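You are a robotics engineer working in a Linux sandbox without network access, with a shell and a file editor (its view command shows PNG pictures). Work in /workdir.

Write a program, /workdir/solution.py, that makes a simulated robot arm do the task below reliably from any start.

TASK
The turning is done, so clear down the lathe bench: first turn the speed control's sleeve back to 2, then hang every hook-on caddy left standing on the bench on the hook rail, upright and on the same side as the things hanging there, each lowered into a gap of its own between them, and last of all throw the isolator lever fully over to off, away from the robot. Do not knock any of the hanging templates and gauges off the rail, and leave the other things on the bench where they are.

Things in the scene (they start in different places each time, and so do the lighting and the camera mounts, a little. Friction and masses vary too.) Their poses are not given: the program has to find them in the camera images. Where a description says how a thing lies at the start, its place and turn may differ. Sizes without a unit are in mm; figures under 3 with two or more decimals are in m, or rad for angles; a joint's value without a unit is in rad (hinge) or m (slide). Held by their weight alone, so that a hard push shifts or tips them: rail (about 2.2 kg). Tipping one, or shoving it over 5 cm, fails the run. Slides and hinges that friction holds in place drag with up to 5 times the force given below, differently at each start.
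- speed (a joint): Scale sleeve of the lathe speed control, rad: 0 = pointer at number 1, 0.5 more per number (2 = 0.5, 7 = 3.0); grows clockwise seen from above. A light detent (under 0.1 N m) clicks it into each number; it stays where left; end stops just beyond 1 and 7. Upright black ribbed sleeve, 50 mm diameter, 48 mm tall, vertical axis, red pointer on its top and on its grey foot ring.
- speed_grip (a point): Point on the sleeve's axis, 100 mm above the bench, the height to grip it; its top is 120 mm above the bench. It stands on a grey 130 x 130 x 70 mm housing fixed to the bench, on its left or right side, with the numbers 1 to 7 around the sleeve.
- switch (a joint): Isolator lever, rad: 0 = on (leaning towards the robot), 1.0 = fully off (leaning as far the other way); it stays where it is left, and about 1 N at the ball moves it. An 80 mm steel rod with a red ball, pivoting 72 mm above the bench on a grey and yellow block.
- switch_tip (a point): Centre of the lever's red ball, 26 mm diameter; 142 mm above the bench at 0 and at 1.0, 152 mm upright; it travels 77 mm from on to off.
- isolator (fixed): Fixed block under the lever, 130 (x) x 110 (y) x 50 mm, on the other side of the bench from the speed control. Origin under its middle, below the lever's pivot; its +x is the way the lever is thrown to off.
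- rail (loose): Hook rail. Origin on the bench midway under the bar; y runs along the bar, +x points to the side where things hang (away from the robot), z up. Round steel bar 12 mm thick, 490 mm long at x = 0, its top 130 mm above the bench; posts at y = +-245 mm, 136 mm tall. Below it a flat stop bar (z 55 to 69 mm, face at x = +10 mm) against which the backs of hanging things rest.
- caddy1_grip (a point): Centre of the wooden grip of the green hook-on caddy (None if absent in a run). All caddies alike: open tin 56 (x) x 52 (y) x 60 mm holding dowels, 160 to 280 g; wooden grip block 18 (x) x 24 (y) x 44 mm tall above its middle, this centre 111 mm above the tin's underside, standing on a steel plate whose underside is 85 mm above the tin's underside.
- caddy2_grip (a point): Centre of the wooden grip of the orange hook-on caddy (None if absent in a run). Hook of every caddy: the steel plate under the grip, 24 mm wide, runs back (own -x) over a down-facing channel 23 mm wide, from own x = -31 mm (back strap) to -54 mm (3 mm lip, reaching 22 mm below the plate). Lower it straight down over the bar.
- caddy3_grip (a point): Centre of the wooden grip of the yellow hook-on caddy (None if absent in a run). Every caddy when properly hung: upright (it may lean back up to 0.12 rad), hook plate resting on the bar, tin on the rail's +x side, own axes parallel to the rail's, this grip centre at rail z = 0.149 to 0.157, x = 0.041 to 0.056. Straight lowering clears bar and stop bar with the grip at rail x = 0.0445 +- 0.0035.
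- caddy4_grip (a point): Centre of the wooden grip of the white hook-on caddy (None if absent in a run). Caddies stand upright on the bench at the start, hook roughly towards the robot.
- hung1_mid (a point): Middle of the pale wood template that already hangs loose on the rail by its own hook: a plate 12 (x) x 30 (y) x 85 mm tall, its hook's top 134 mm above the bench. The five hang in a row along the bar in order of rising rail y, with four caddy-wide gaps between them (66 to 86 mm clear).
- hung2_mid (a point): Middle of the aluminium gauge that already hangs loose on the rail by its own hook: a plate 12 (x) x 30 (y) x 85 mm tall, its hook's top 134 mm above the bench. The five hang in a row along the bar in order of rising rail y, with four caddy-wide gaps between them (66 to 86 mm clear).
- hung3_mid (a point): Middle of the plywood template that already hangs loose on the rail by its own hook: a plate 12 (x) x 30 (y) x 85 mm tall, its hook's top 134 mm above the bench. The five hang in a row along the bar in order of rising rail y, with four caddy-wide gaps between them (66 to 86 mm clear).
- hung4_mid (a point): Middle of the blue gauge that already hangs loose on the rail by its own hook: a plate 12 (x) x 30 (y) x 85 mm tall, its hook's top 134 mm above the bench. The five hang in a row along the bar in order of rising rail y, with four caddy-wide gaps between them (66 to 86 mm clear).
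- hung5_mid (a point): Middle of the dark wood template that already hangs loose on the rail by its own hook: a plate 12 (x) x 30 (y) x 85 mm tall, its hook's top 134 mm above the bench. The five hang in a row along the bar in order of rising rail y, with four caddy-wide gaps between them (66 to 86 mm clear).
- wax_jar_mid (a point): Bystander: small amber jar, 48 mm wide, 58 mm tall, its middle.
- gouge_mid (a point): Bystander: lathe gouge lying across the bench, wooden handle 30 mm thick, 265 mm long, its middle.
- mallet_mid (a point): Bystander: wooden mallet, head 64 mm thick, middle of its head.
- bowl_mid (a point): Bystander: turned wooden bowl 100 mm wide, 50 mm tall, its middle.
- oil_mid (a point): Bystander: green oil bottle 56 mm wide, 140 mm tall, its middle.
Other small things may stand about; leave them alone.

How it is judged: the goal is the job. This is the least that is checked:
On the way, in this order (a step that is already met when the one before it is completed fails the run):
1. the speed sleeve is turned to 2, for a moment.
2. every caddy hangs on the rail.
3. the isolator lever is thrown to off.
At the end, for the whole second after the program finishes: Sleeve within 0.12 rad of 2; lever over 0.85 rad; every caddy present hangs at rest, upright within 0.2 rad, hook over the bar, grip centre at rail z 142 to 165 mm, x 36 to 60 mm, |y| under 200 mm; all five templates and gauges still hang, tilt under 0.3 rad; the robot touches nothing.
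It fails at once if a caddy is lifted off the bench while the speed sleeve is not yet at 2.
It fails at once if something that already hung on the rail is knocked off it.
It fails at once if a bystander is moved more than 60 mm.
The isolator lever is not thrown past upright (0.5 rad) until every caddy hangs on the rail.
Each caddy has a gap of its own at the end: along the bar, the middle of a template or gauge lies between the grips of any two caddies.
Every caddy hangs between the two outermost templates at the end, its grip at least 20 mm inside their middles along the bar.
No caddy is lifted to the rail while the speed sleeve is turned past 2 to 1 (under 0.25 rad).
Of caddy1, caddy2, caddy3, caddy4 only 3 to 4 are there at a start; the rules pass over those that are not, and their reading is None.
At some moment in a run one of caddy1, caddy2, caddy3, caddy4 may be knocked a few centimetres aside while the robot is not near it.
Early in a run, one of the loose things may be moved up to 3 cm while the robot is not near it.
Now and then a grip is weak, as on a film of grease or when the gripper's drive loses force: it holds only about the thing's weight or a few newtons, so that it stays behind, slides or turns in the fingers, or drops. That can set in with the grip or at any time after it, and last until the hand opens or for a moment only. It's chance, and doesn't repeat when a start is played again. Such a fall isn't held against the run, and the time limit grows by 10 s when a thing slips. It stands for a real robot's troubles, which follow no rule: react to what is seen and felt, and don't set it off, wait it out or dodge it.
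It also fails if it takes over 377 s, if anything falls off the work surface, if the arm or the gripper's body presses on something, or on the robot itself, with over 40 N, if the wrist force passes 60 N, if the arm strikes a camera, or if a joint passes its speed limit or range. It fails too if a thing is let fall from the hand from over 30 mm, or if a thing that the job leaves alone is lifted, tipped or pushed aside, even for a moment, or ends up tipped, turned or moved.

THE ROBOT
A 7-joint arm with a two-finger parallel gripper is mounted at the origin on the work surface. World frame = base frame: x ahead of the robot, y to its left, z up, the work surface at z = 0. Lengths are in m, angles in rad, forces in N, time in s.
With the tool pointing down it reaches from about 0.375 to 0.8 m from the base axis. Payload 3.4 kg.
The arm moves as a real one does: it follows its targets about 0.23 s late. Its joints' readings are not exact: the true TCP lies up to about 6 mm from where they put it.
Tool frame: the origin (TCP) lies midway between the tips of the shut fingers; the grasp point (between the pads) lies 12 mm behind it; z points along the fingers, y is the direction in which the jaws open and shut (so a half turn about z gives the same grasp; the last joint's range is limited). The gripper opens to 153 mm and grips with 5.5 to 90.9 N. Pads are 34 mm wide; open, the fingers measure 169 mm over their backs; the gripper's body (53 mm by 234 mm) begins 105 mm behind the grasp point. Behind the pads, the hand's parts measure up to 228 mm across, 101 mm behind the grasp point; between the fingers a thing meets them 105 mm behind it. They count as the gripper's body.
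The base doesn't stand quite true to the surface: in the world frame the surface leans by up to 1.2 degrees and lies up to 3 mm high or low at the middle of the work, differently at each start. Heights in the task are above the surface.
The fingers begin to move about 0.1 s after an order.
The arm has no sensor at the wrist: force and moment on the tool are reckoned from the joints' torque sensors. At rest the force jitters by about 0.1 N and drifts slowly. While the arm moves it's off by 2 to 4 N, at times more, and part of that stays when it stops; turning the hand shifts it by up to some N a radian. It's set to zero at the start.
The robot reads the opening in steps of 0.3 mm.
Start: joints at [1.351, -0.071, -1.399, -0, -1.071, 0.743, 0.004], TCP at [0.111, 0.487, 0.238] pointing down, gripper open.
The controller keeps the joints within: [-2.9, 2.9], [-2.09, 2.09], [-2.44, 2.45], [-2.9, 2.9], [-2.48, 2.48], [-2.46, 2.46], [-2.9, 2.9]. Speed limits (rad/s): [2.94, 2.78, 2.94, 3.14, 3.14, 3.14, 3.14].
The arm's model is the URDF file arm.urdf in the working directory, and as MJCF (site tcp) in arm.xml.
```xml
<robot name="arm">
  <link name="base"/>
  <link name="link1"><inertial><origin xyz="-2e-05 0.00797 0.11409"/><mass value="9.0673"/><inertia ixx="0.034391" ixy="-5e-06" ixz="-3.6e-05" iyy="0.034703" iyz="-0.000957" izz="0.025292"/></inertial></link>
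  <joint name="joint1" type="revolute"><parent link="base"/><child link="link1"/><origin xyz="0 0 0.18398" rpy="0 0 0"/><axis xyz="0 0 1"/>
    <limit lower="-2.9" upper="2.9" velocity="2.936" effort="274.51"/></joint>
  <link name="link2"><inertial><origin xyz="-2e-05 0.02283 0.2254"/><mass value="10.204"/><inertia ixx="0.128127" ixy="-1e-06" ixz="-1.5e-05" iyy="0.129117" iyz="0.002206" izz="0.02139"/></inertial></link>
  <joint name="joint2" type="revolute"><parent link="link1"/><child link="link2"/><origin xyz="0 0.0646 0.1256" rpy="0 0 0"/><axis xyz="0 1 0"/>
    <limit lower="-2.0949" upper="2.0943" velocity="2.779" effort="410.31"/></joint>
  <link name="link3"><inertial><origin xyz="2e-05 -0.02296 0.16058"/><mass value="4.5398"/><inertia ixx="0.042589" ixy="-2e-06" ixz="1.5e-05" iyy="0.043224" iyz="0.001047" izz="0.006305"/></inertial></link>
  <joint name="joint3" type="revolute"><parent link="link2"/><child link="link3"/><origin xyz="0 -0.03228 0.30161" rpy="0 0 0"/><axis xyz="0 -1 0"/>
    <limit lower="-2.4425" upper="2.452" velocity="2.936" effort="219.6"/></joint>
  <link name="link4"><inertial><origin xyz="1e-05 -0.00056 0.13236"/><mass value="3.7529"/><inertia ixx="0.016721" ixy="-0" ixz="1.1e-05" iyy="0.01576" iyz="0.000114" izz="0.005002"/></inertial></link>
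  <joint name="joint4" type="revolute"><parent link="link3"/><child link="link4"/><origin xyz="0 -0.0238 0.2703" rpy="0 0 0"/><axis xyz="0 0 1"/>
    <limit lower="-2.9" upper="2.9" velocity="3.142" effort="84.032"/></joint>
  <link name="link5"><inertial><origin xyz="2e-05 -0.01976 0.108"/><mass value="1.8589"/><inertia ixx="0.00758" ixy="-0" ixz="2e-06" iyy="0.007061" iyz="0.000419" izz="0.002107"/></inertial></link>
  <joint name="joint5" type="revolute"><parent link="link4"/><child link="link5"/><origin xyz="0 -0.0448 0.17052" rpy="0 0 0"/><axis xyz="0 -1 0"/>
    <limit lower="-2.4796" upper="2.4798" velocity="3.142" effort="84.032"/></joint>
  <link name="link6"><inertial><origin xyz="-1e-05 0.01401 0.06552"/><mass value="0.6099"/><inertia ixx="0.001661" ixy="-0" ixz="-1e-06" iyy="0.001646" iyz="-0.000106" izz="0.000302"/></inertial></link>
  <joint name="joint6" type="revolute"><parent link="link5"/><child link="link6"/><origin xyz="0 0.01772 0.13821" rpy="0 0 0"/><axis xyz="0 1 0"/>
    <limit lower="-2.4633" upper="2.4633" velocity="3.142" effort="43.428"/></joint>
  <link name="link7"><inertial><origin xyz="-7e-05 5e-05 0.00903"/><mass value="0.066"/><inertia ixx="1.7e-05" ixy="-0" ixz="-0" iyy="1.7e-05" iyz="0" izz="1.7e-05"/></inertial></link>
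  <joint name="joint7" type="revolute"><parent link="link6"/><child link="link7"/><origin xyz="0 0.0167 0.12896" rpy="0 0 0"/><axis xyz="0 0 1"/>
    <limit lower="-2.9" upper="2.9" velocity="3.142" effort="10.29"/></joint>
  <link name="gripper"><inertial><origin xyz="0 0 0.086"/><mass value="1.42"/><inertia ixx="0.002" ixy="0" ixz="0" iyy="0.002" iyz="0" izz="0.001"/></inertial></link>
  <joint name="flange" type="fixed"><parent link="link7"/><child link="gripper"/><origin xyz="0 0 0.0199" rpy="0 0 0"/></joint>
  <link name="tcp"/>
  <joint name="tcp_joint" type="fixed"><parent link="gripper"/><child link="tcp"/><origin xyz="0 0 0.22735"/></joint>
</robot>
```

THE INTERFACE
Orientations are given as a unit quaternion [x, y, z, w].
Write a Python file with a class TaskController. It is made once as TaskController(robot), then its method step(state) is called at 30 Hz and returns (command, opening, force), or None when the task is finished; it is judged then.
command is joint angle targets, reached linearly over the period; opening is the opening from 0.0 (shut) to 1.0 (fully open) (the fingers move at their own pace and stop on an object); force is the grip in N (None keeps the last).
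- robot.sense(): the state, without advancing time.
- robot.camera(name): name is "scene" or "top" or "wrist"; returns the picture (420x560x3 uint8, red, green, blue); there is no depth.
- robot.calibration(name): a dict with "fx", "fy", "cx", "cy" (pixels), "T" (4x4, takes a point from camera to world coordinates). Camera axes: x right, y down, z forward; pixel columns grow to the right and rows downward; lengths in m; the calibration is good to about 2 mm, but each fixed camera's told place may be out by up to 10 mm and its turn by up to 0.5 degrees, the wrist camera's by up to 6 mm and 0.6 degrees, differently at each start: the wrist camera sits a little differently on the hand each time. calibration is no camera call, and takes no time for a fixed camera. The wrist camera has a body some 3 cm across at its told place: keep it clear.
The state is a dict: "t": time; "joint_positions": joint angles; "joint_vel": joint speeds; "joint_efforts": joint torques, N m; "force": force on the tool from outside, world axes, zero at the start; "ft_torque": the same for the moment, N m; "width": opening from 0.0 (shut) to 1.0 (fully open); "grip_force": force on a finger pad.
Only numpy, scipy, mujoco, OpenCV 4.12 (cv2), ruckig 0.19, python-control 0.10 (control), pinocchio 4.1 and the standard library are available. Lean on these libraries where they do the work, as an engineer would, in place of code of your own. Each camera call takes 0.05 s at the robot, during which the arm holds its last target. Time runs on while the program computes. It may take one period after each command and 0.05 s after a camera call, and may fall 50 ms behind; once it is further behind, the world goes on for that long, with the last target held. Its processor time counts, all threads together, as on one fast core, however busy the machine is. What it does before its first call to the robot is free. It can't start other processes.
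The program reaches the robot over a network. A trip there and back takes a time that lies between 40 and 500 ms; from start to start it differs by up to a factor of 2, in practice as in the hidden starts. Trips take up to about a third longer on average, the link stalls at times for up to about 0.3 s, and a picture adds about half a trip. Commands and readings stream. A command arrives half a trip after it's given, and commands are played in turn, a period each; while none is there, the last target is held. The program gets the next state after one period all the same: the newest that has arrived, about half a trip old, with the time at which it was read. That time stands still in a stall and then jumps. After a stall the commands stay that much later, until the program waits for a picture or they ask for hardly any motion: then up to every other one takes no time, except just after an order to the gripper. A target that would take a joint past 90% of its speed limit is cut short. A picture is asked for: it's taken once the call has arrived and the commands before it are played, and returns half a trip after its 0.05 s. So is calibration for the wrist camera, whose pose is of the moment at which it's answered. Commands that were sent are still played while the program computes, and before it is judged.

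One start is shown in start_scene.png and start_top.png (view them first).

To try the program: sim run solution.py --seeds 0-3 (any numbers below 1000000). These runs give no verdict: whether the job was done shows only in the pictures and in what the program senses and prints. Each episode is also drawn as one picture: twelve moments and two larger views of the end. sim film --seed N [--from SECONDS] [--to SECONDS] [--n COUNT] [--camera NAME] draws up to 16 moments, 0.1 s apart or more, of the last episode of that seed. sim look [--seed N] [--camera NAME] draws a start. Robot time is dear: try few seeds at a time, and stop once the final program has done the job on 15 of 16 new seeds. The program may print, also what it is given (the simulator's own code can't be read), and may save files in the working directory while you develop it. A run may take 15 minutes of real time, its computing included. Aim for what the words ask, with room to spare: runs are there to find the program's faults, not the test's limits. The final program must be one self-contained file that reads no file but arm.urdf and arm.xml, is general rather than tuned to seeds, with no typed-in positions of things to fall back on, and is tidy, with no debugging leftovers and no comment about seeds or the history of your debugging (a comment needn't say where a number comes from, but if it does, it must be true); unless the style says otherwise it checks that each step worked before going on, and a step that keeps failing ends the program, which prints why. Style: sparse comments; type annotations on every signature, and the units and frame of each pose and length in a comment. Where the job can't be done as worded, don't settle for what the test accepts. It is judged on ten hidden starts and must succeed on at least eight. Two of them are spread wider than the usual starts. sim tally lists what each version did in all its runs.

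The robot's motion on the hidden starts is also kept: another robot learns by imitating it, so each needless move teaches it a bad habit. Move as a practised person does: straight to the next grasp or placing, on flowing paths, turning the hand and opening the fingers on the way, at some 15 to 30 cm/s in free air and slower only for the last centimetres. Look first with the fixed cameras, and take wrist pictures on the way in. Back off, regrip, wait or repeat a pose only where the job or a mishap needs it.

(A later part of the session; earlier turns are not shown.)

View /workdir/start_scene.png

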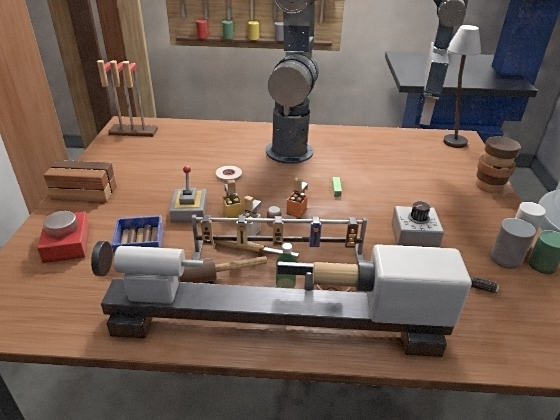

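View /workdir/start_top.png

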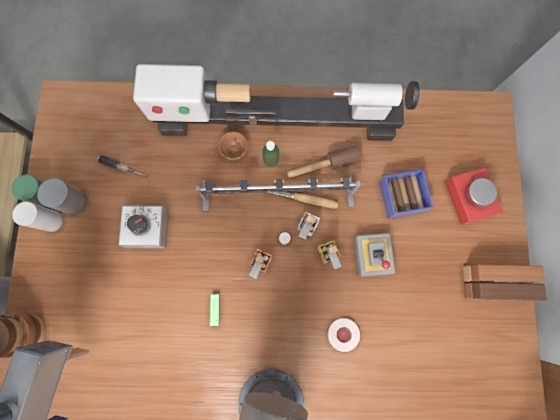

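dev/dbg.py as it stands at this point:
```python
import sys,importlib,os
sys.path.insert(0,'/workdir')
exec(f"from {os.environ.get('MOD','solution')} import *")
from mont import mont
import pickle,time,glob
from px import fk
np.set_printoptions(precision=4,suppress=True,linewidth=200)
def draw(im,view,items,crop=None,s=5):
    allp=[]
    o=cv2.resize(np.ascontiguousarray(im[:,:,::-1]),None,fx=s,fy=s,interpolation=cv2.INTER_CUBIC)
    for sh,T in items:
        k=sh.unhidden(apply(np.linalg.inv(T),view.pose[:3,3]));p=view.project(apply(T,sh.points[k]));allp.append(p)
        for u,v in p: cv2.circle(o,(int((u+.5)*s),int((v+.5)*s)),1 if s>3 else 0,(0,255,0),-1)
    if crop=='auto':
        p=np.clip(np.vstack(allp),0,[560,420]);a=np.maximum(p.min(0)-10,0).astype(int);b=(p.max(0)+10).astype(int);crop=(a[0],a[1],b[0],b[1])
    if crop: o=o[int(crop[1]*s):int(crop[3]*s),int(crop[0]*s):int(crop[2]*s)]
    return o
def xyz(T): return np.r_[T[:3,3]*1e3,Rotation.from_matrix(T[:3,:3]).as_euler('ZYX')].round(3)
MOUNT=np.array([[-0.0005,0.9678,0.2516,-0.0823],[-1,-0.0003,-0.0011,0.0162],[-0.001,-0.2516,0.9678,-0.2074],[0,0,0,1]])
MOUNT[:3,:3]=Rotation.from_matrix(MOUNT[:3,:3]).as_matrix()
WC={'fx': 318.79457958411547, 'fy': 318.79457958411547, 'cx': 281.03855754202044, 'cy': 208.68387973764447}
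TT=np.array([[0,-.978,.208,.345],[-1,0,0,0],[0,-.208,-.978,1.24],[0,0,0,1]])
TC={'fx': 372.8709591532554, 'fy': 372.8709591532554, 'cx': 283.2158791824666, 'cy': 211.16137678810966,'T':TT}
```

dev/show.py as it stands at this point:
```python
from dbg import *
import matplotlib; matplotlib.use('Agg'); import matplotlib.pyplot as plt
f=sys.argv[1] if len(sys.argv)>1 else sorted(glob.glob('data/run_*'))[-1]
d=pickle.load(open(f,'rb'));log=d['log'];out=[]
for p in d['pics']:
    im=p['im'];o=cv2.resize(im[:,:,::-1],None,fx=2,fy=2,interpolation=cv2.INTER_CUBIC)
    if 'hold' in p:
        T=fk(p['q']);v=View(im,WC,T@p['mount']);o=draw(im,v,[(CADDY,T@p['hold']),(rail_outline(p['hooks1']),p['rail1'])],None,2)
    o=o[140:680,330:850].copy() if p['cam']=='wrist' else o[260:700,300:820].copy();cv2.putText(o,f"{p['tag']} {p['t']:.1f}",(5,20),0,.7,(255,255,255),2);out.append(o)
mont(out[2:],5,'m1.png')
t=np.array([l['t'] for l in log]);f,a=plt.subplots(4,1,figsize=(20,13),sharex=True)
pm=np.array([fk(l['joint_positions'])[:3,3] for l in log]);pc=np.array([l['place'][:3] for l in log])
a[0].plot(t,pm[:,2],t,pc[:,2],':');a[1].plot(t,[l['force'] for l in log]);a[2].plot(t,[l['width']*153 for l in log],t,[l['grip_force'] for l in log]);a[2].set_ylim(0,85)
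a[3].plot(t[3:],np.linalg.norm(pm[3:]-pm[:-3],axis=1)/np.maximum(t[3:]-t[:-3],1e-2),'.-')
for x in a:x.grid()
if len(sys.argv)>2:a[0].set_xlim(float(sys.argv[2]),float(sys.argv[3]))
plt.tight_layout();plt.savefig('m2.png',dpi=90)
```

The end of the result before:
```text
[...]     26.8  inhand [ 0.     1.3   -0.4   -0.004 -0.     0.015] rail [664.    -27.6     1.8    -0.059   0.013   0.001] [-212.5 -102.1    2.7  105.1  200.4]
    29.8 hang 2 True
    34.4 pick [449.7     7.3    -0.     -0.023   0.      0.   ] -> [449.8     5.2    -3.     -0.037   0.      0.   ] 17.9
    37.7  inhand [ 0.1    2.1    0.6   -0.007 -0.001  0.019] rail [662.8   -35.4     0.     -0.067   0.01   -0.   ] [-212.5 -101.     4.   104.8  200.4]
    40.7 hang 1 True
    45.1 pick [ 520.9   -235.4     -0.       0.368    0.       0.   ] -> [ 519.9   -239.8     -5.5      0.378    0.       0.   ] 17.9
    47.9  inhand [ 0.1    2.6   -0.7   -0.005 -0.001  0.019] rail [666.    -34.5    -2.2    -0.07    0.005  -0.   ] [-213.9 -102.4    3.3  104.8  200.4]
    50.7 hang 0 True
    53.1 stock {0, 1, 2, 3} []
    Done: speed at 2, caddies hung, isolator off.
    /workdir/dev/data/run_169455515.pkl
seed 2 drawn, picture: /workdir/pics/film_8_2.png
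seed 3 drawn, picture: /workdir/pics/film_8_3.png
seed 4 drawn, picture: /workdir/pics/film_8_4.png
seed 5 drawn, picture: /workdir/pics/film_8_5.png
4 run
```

```bash
cd /workdir/dev; cat > tr.py <<'E'
from dbg import *
import matplotlib; matplotlib.use('Agg'); import matplotlib.pyplot as plt
fs=sys.argv[1:];f,a=plt.subplots(len(fs),1,figsize=(22,3.6*len(fs)),squeeze=False)
for x,f in zip(a[:,0],fs):
    log=pickle.load(open(f'data/run_{f}.pkl','rb'))['log'];t=np.array([l['t'] for l in log])
    x.plot(t,[l['force'] for l in log]);x.plot(t,[fk(l['joint_positions'])[2,3]*200-60 for l in log],'k',t,[l['grip_force'] for l in log],'m:',t,[l['width']*153 for l in log],'c:');x.set_ylim(-50,55);x.grid();x.set_title(f);x.set_xlim(4,t[-1])
plt.tight_layout();plt.savefig('m2.png',dpi=90)
E
mv tr.py trace_plot.py; python trace_plot.py 168914804 160535551 129211735 169455515; python show.py data/run_169455515.pkl; python trace_plot.py 168914804 160535551 129211735 169455515
```

View /workdir/dev/m2.png

View /workdir/dev/m1.png

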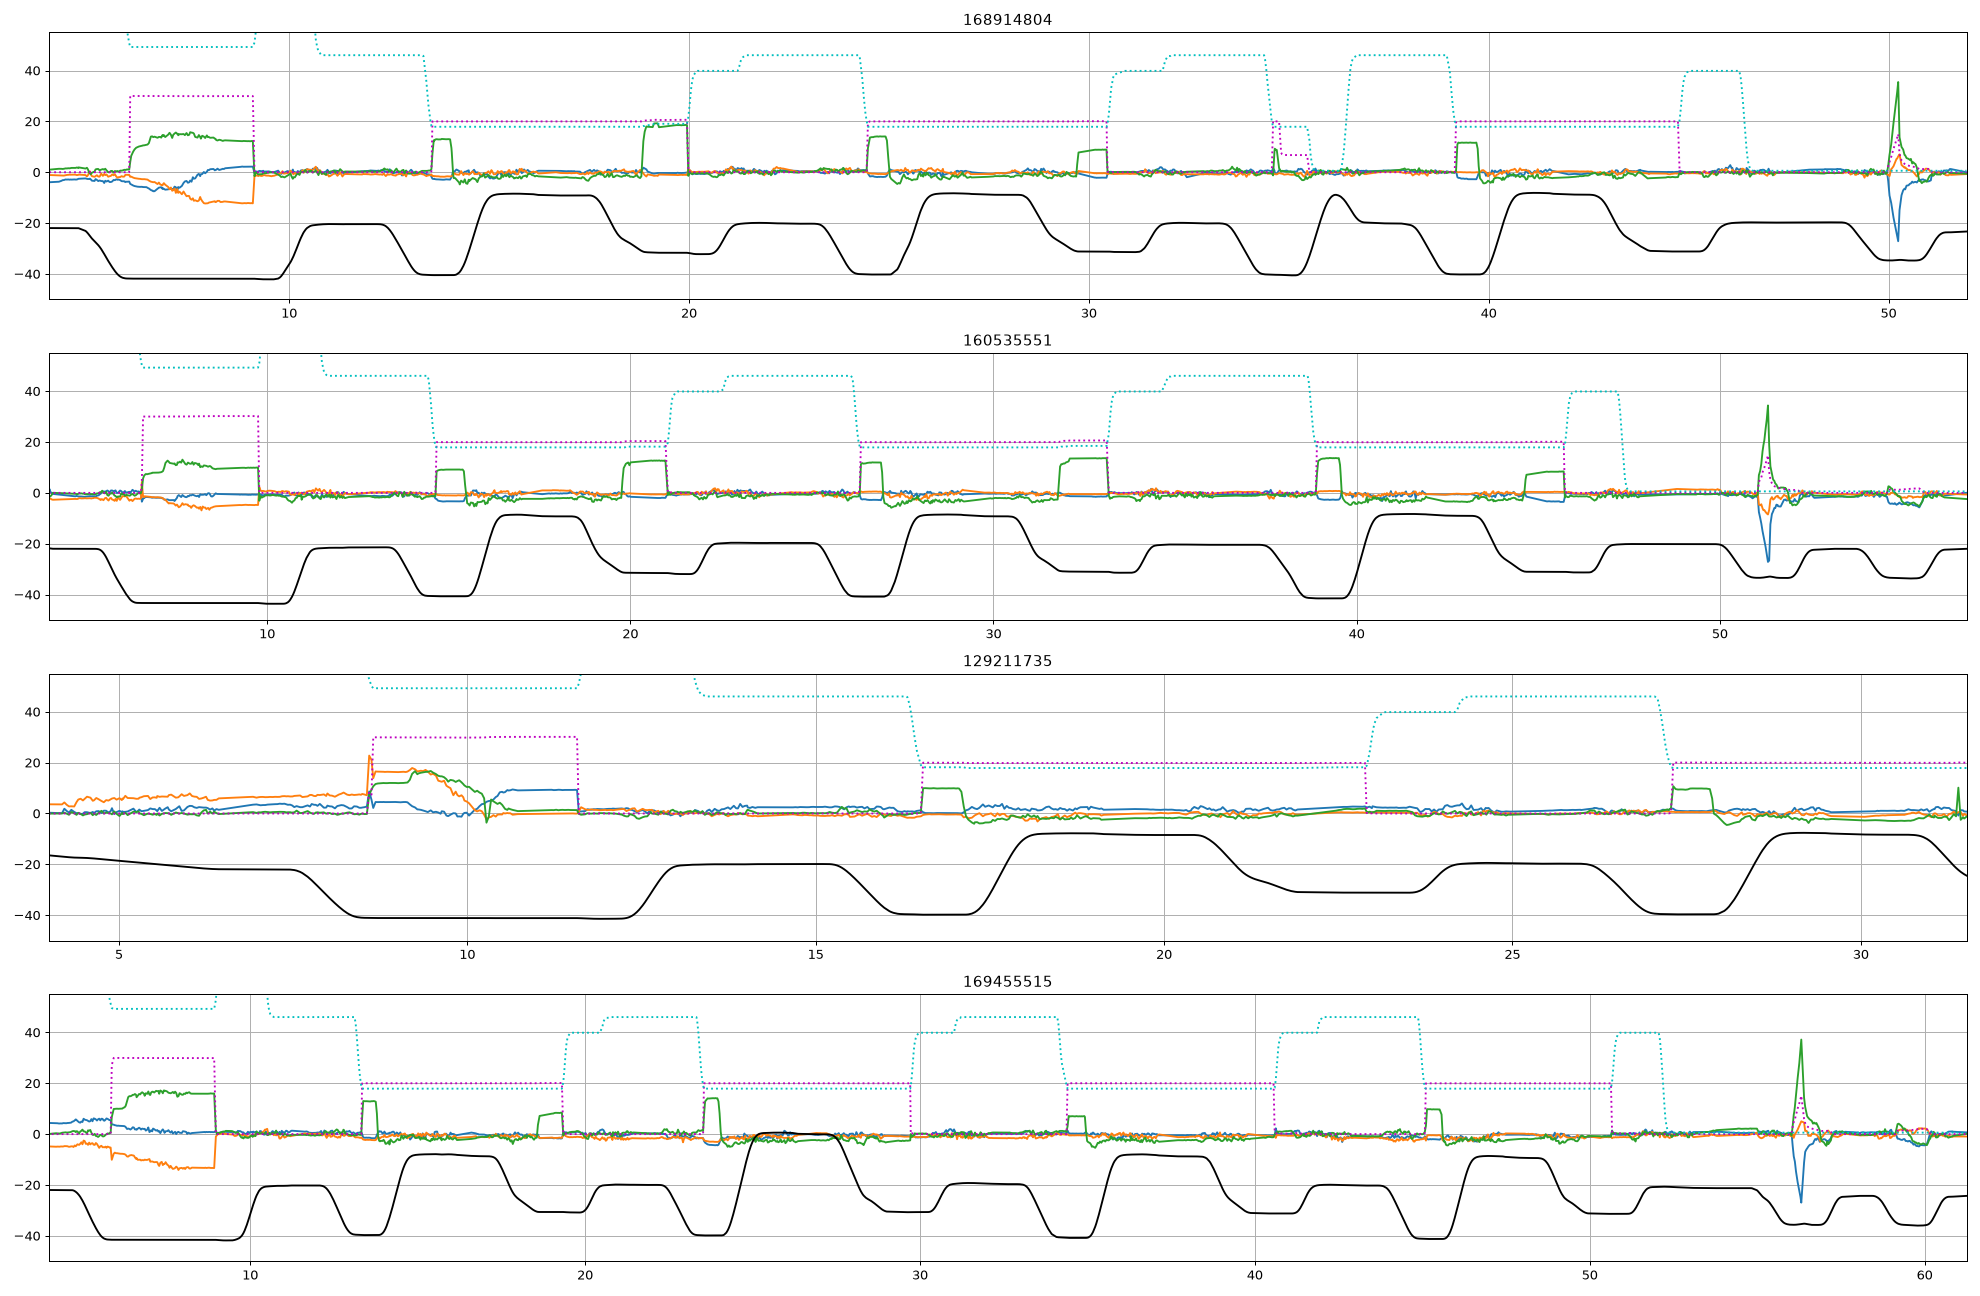

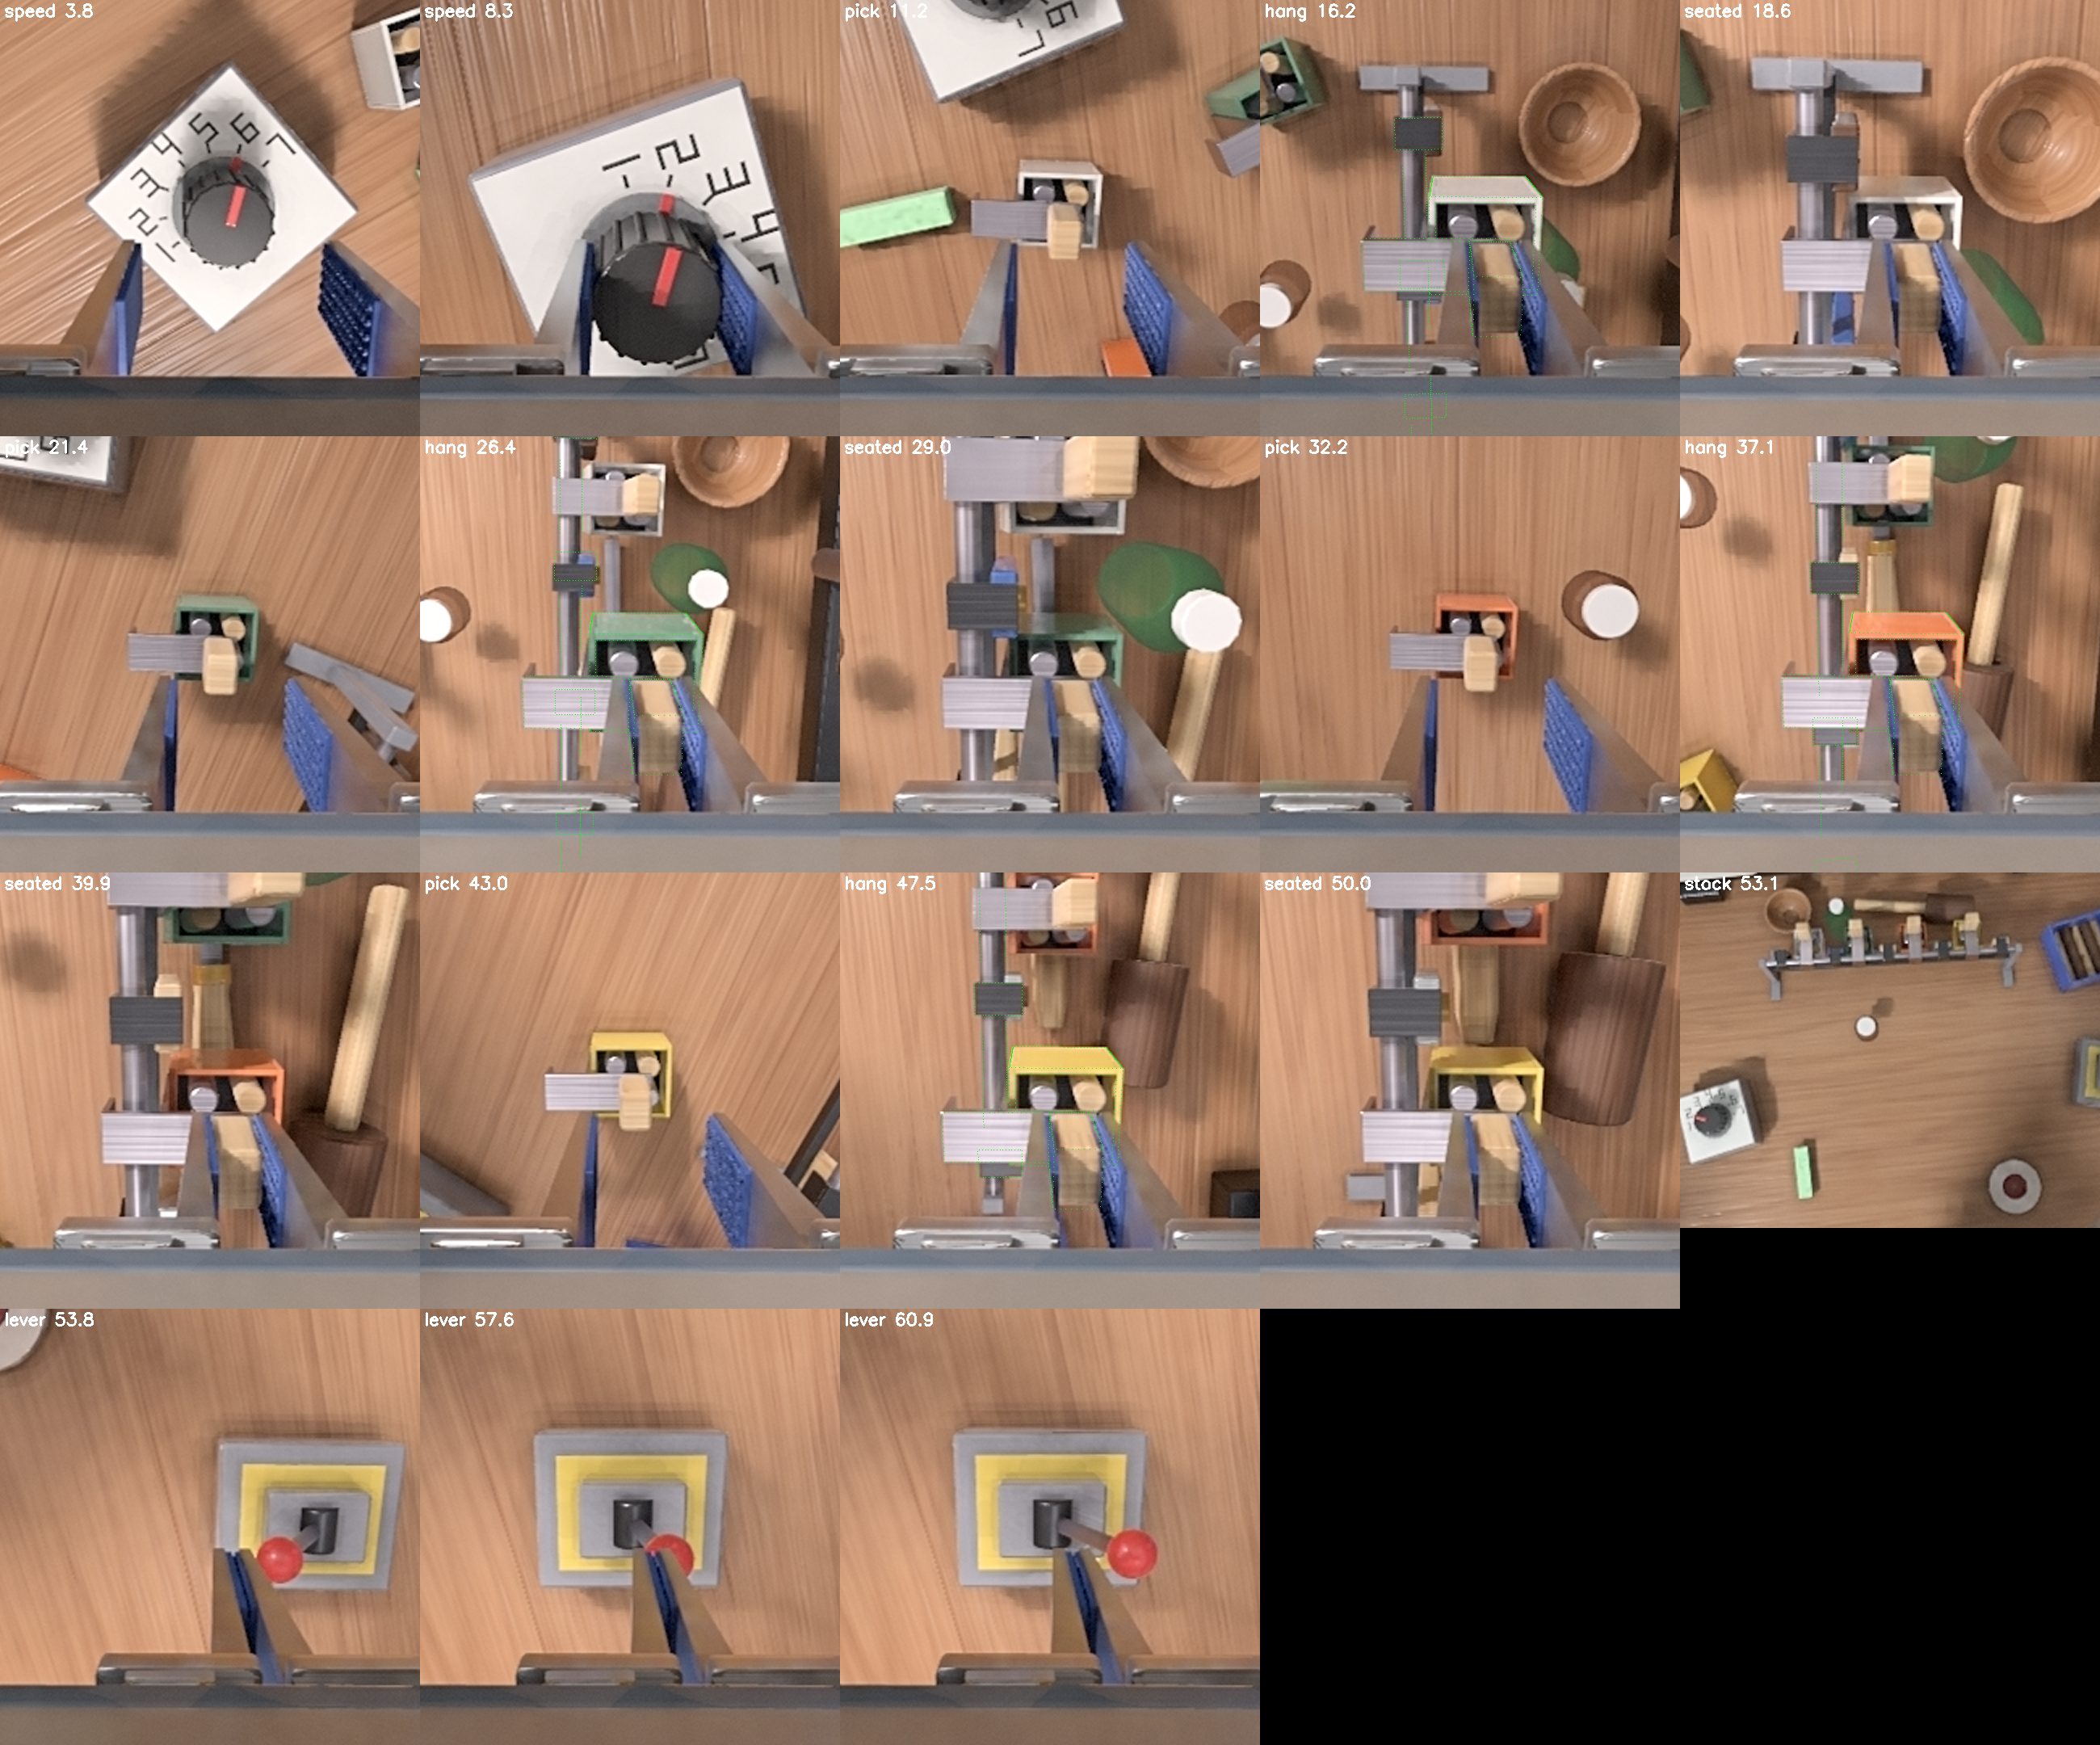

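```bash
cd /workdir/dev; python show.py data/run_129211735.pkl; cp m1.png m3.png; python show.py data/run_168914804.pkl; python -c "
import cv2,numpy as np
a=cv2.imread('m3.png');b=cv2.imread('m1.png');cv2.imwrite('m1.png',np.vstack([a[:1080],b[:1080]]))"; cd ..; sim film --seed 4 --from 30.8 --to 32.4 --n 8 --camera wrist
```

View /workdir/dev/m1.png

```text
picture: /workdir/pics/part_0_4.png
```

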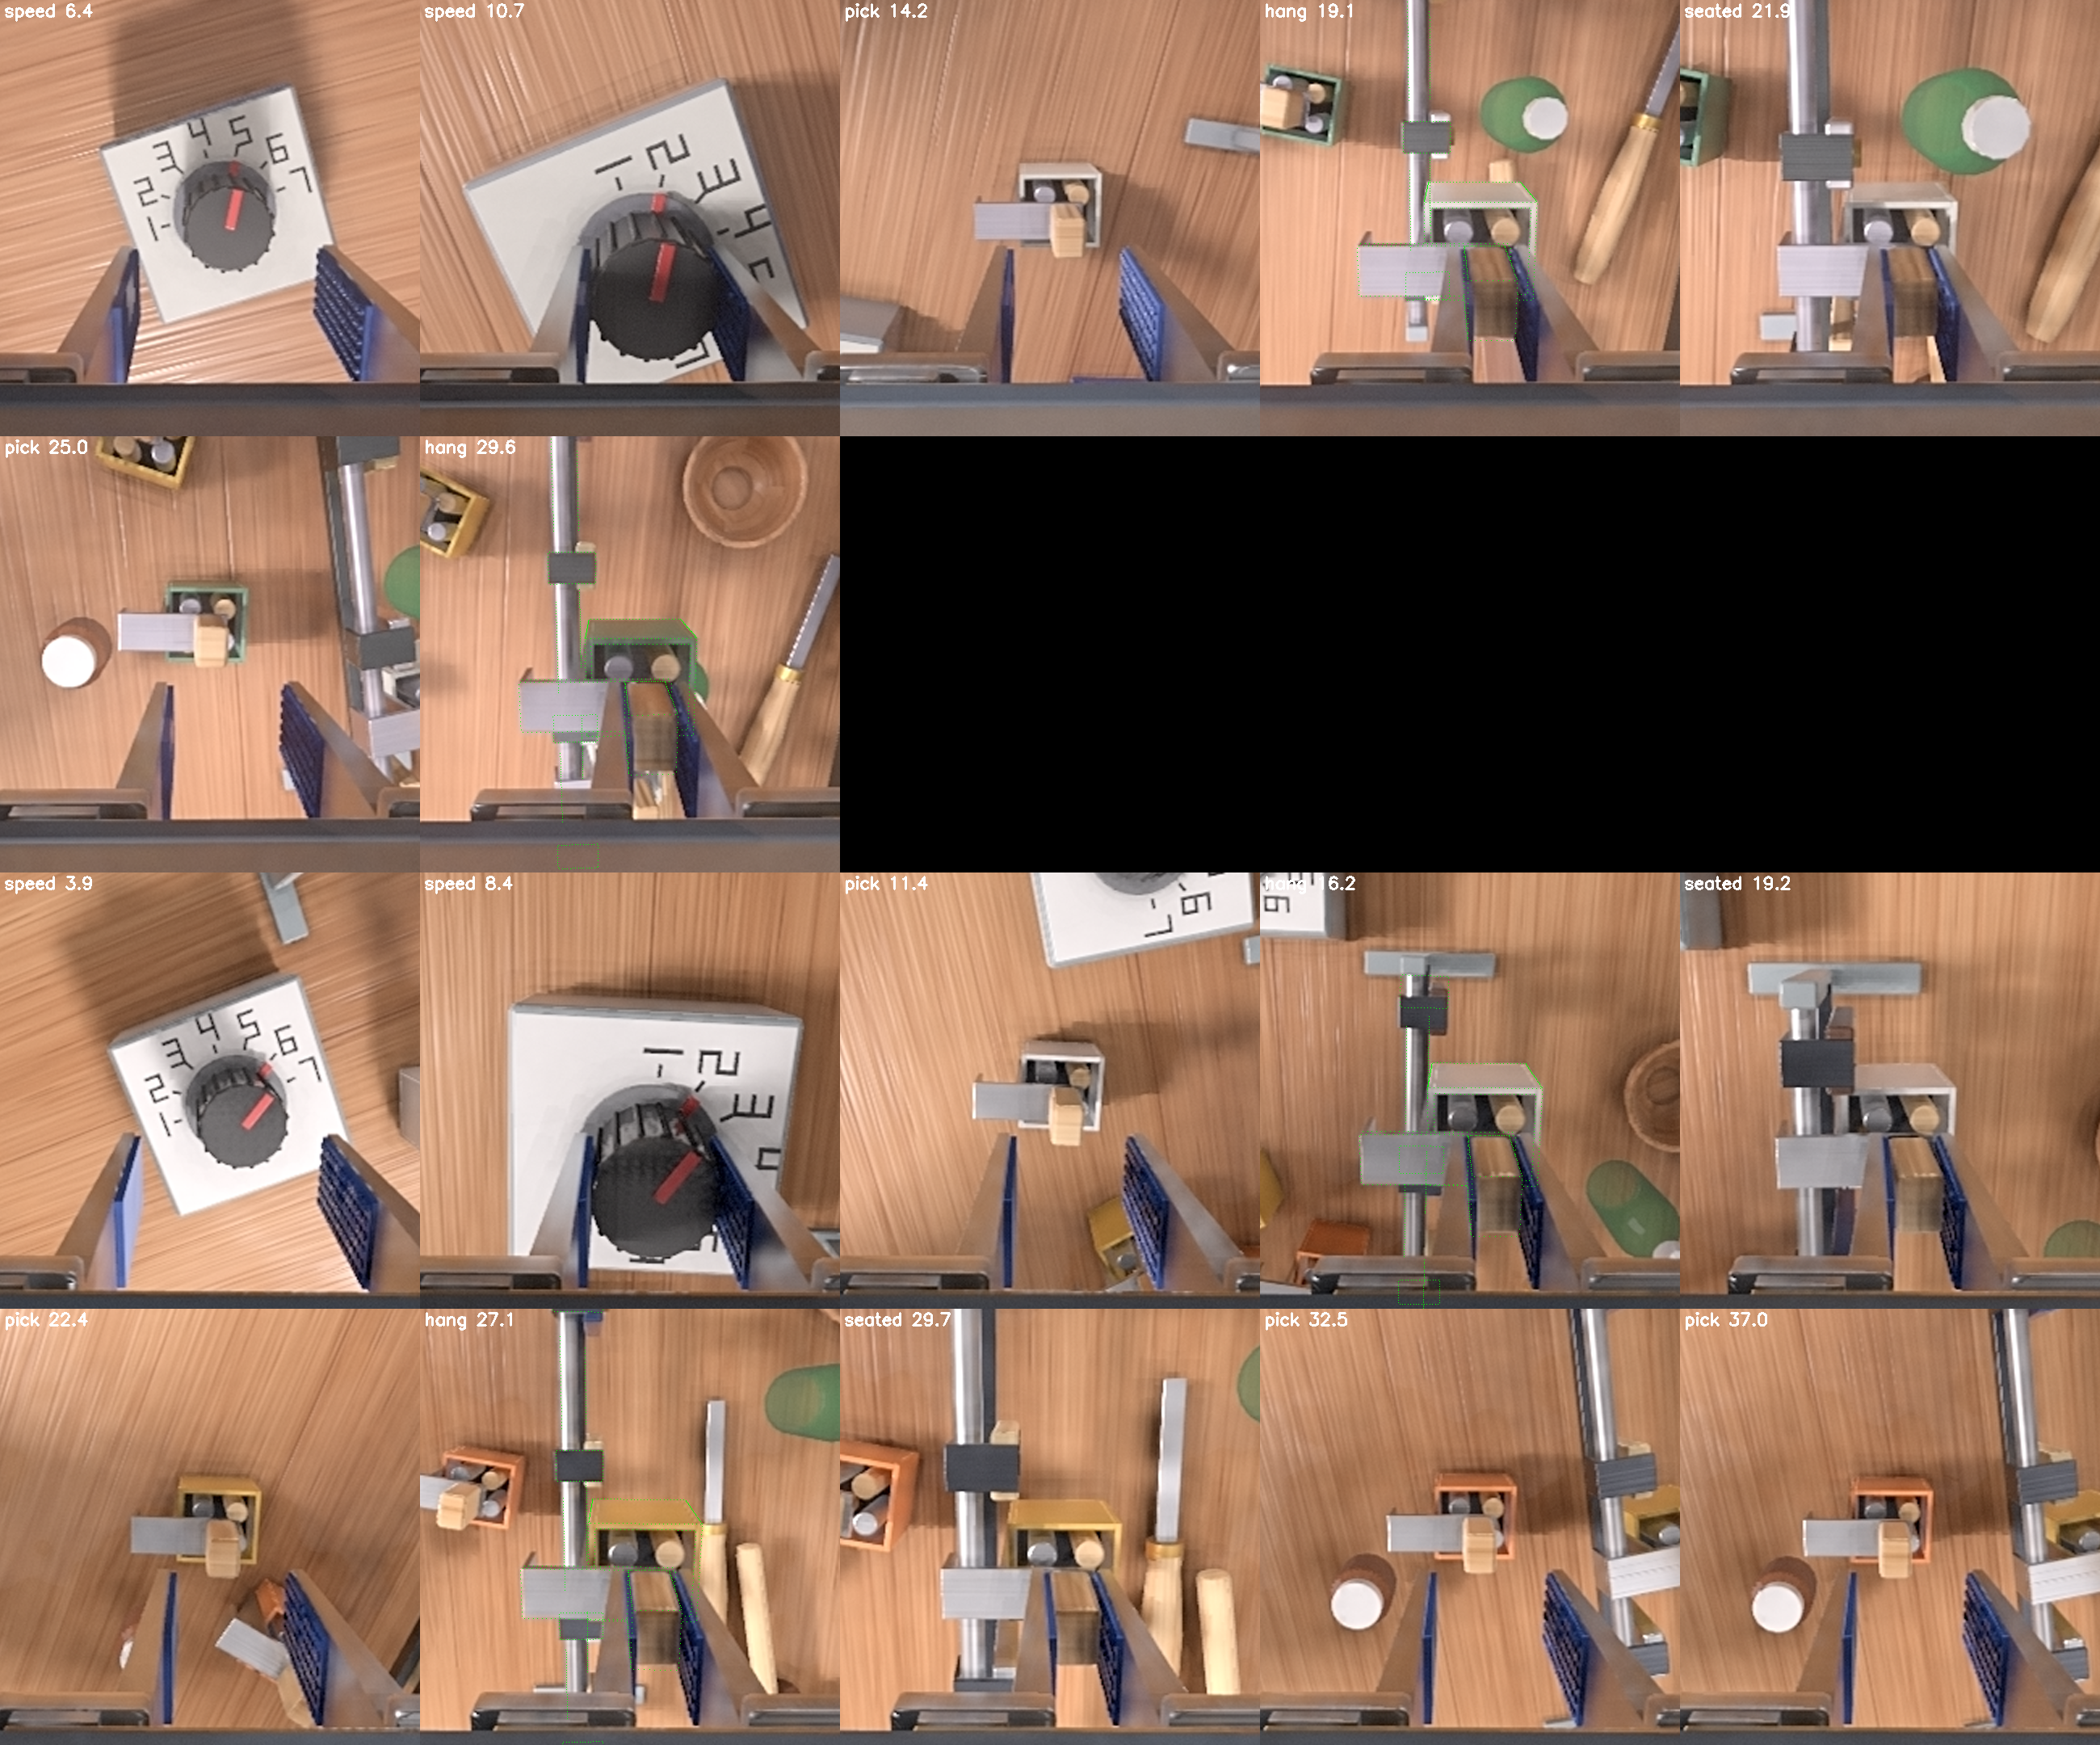

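View /workdir/pics/part_0_4.png

View /workdir/pics/film_8_4.png

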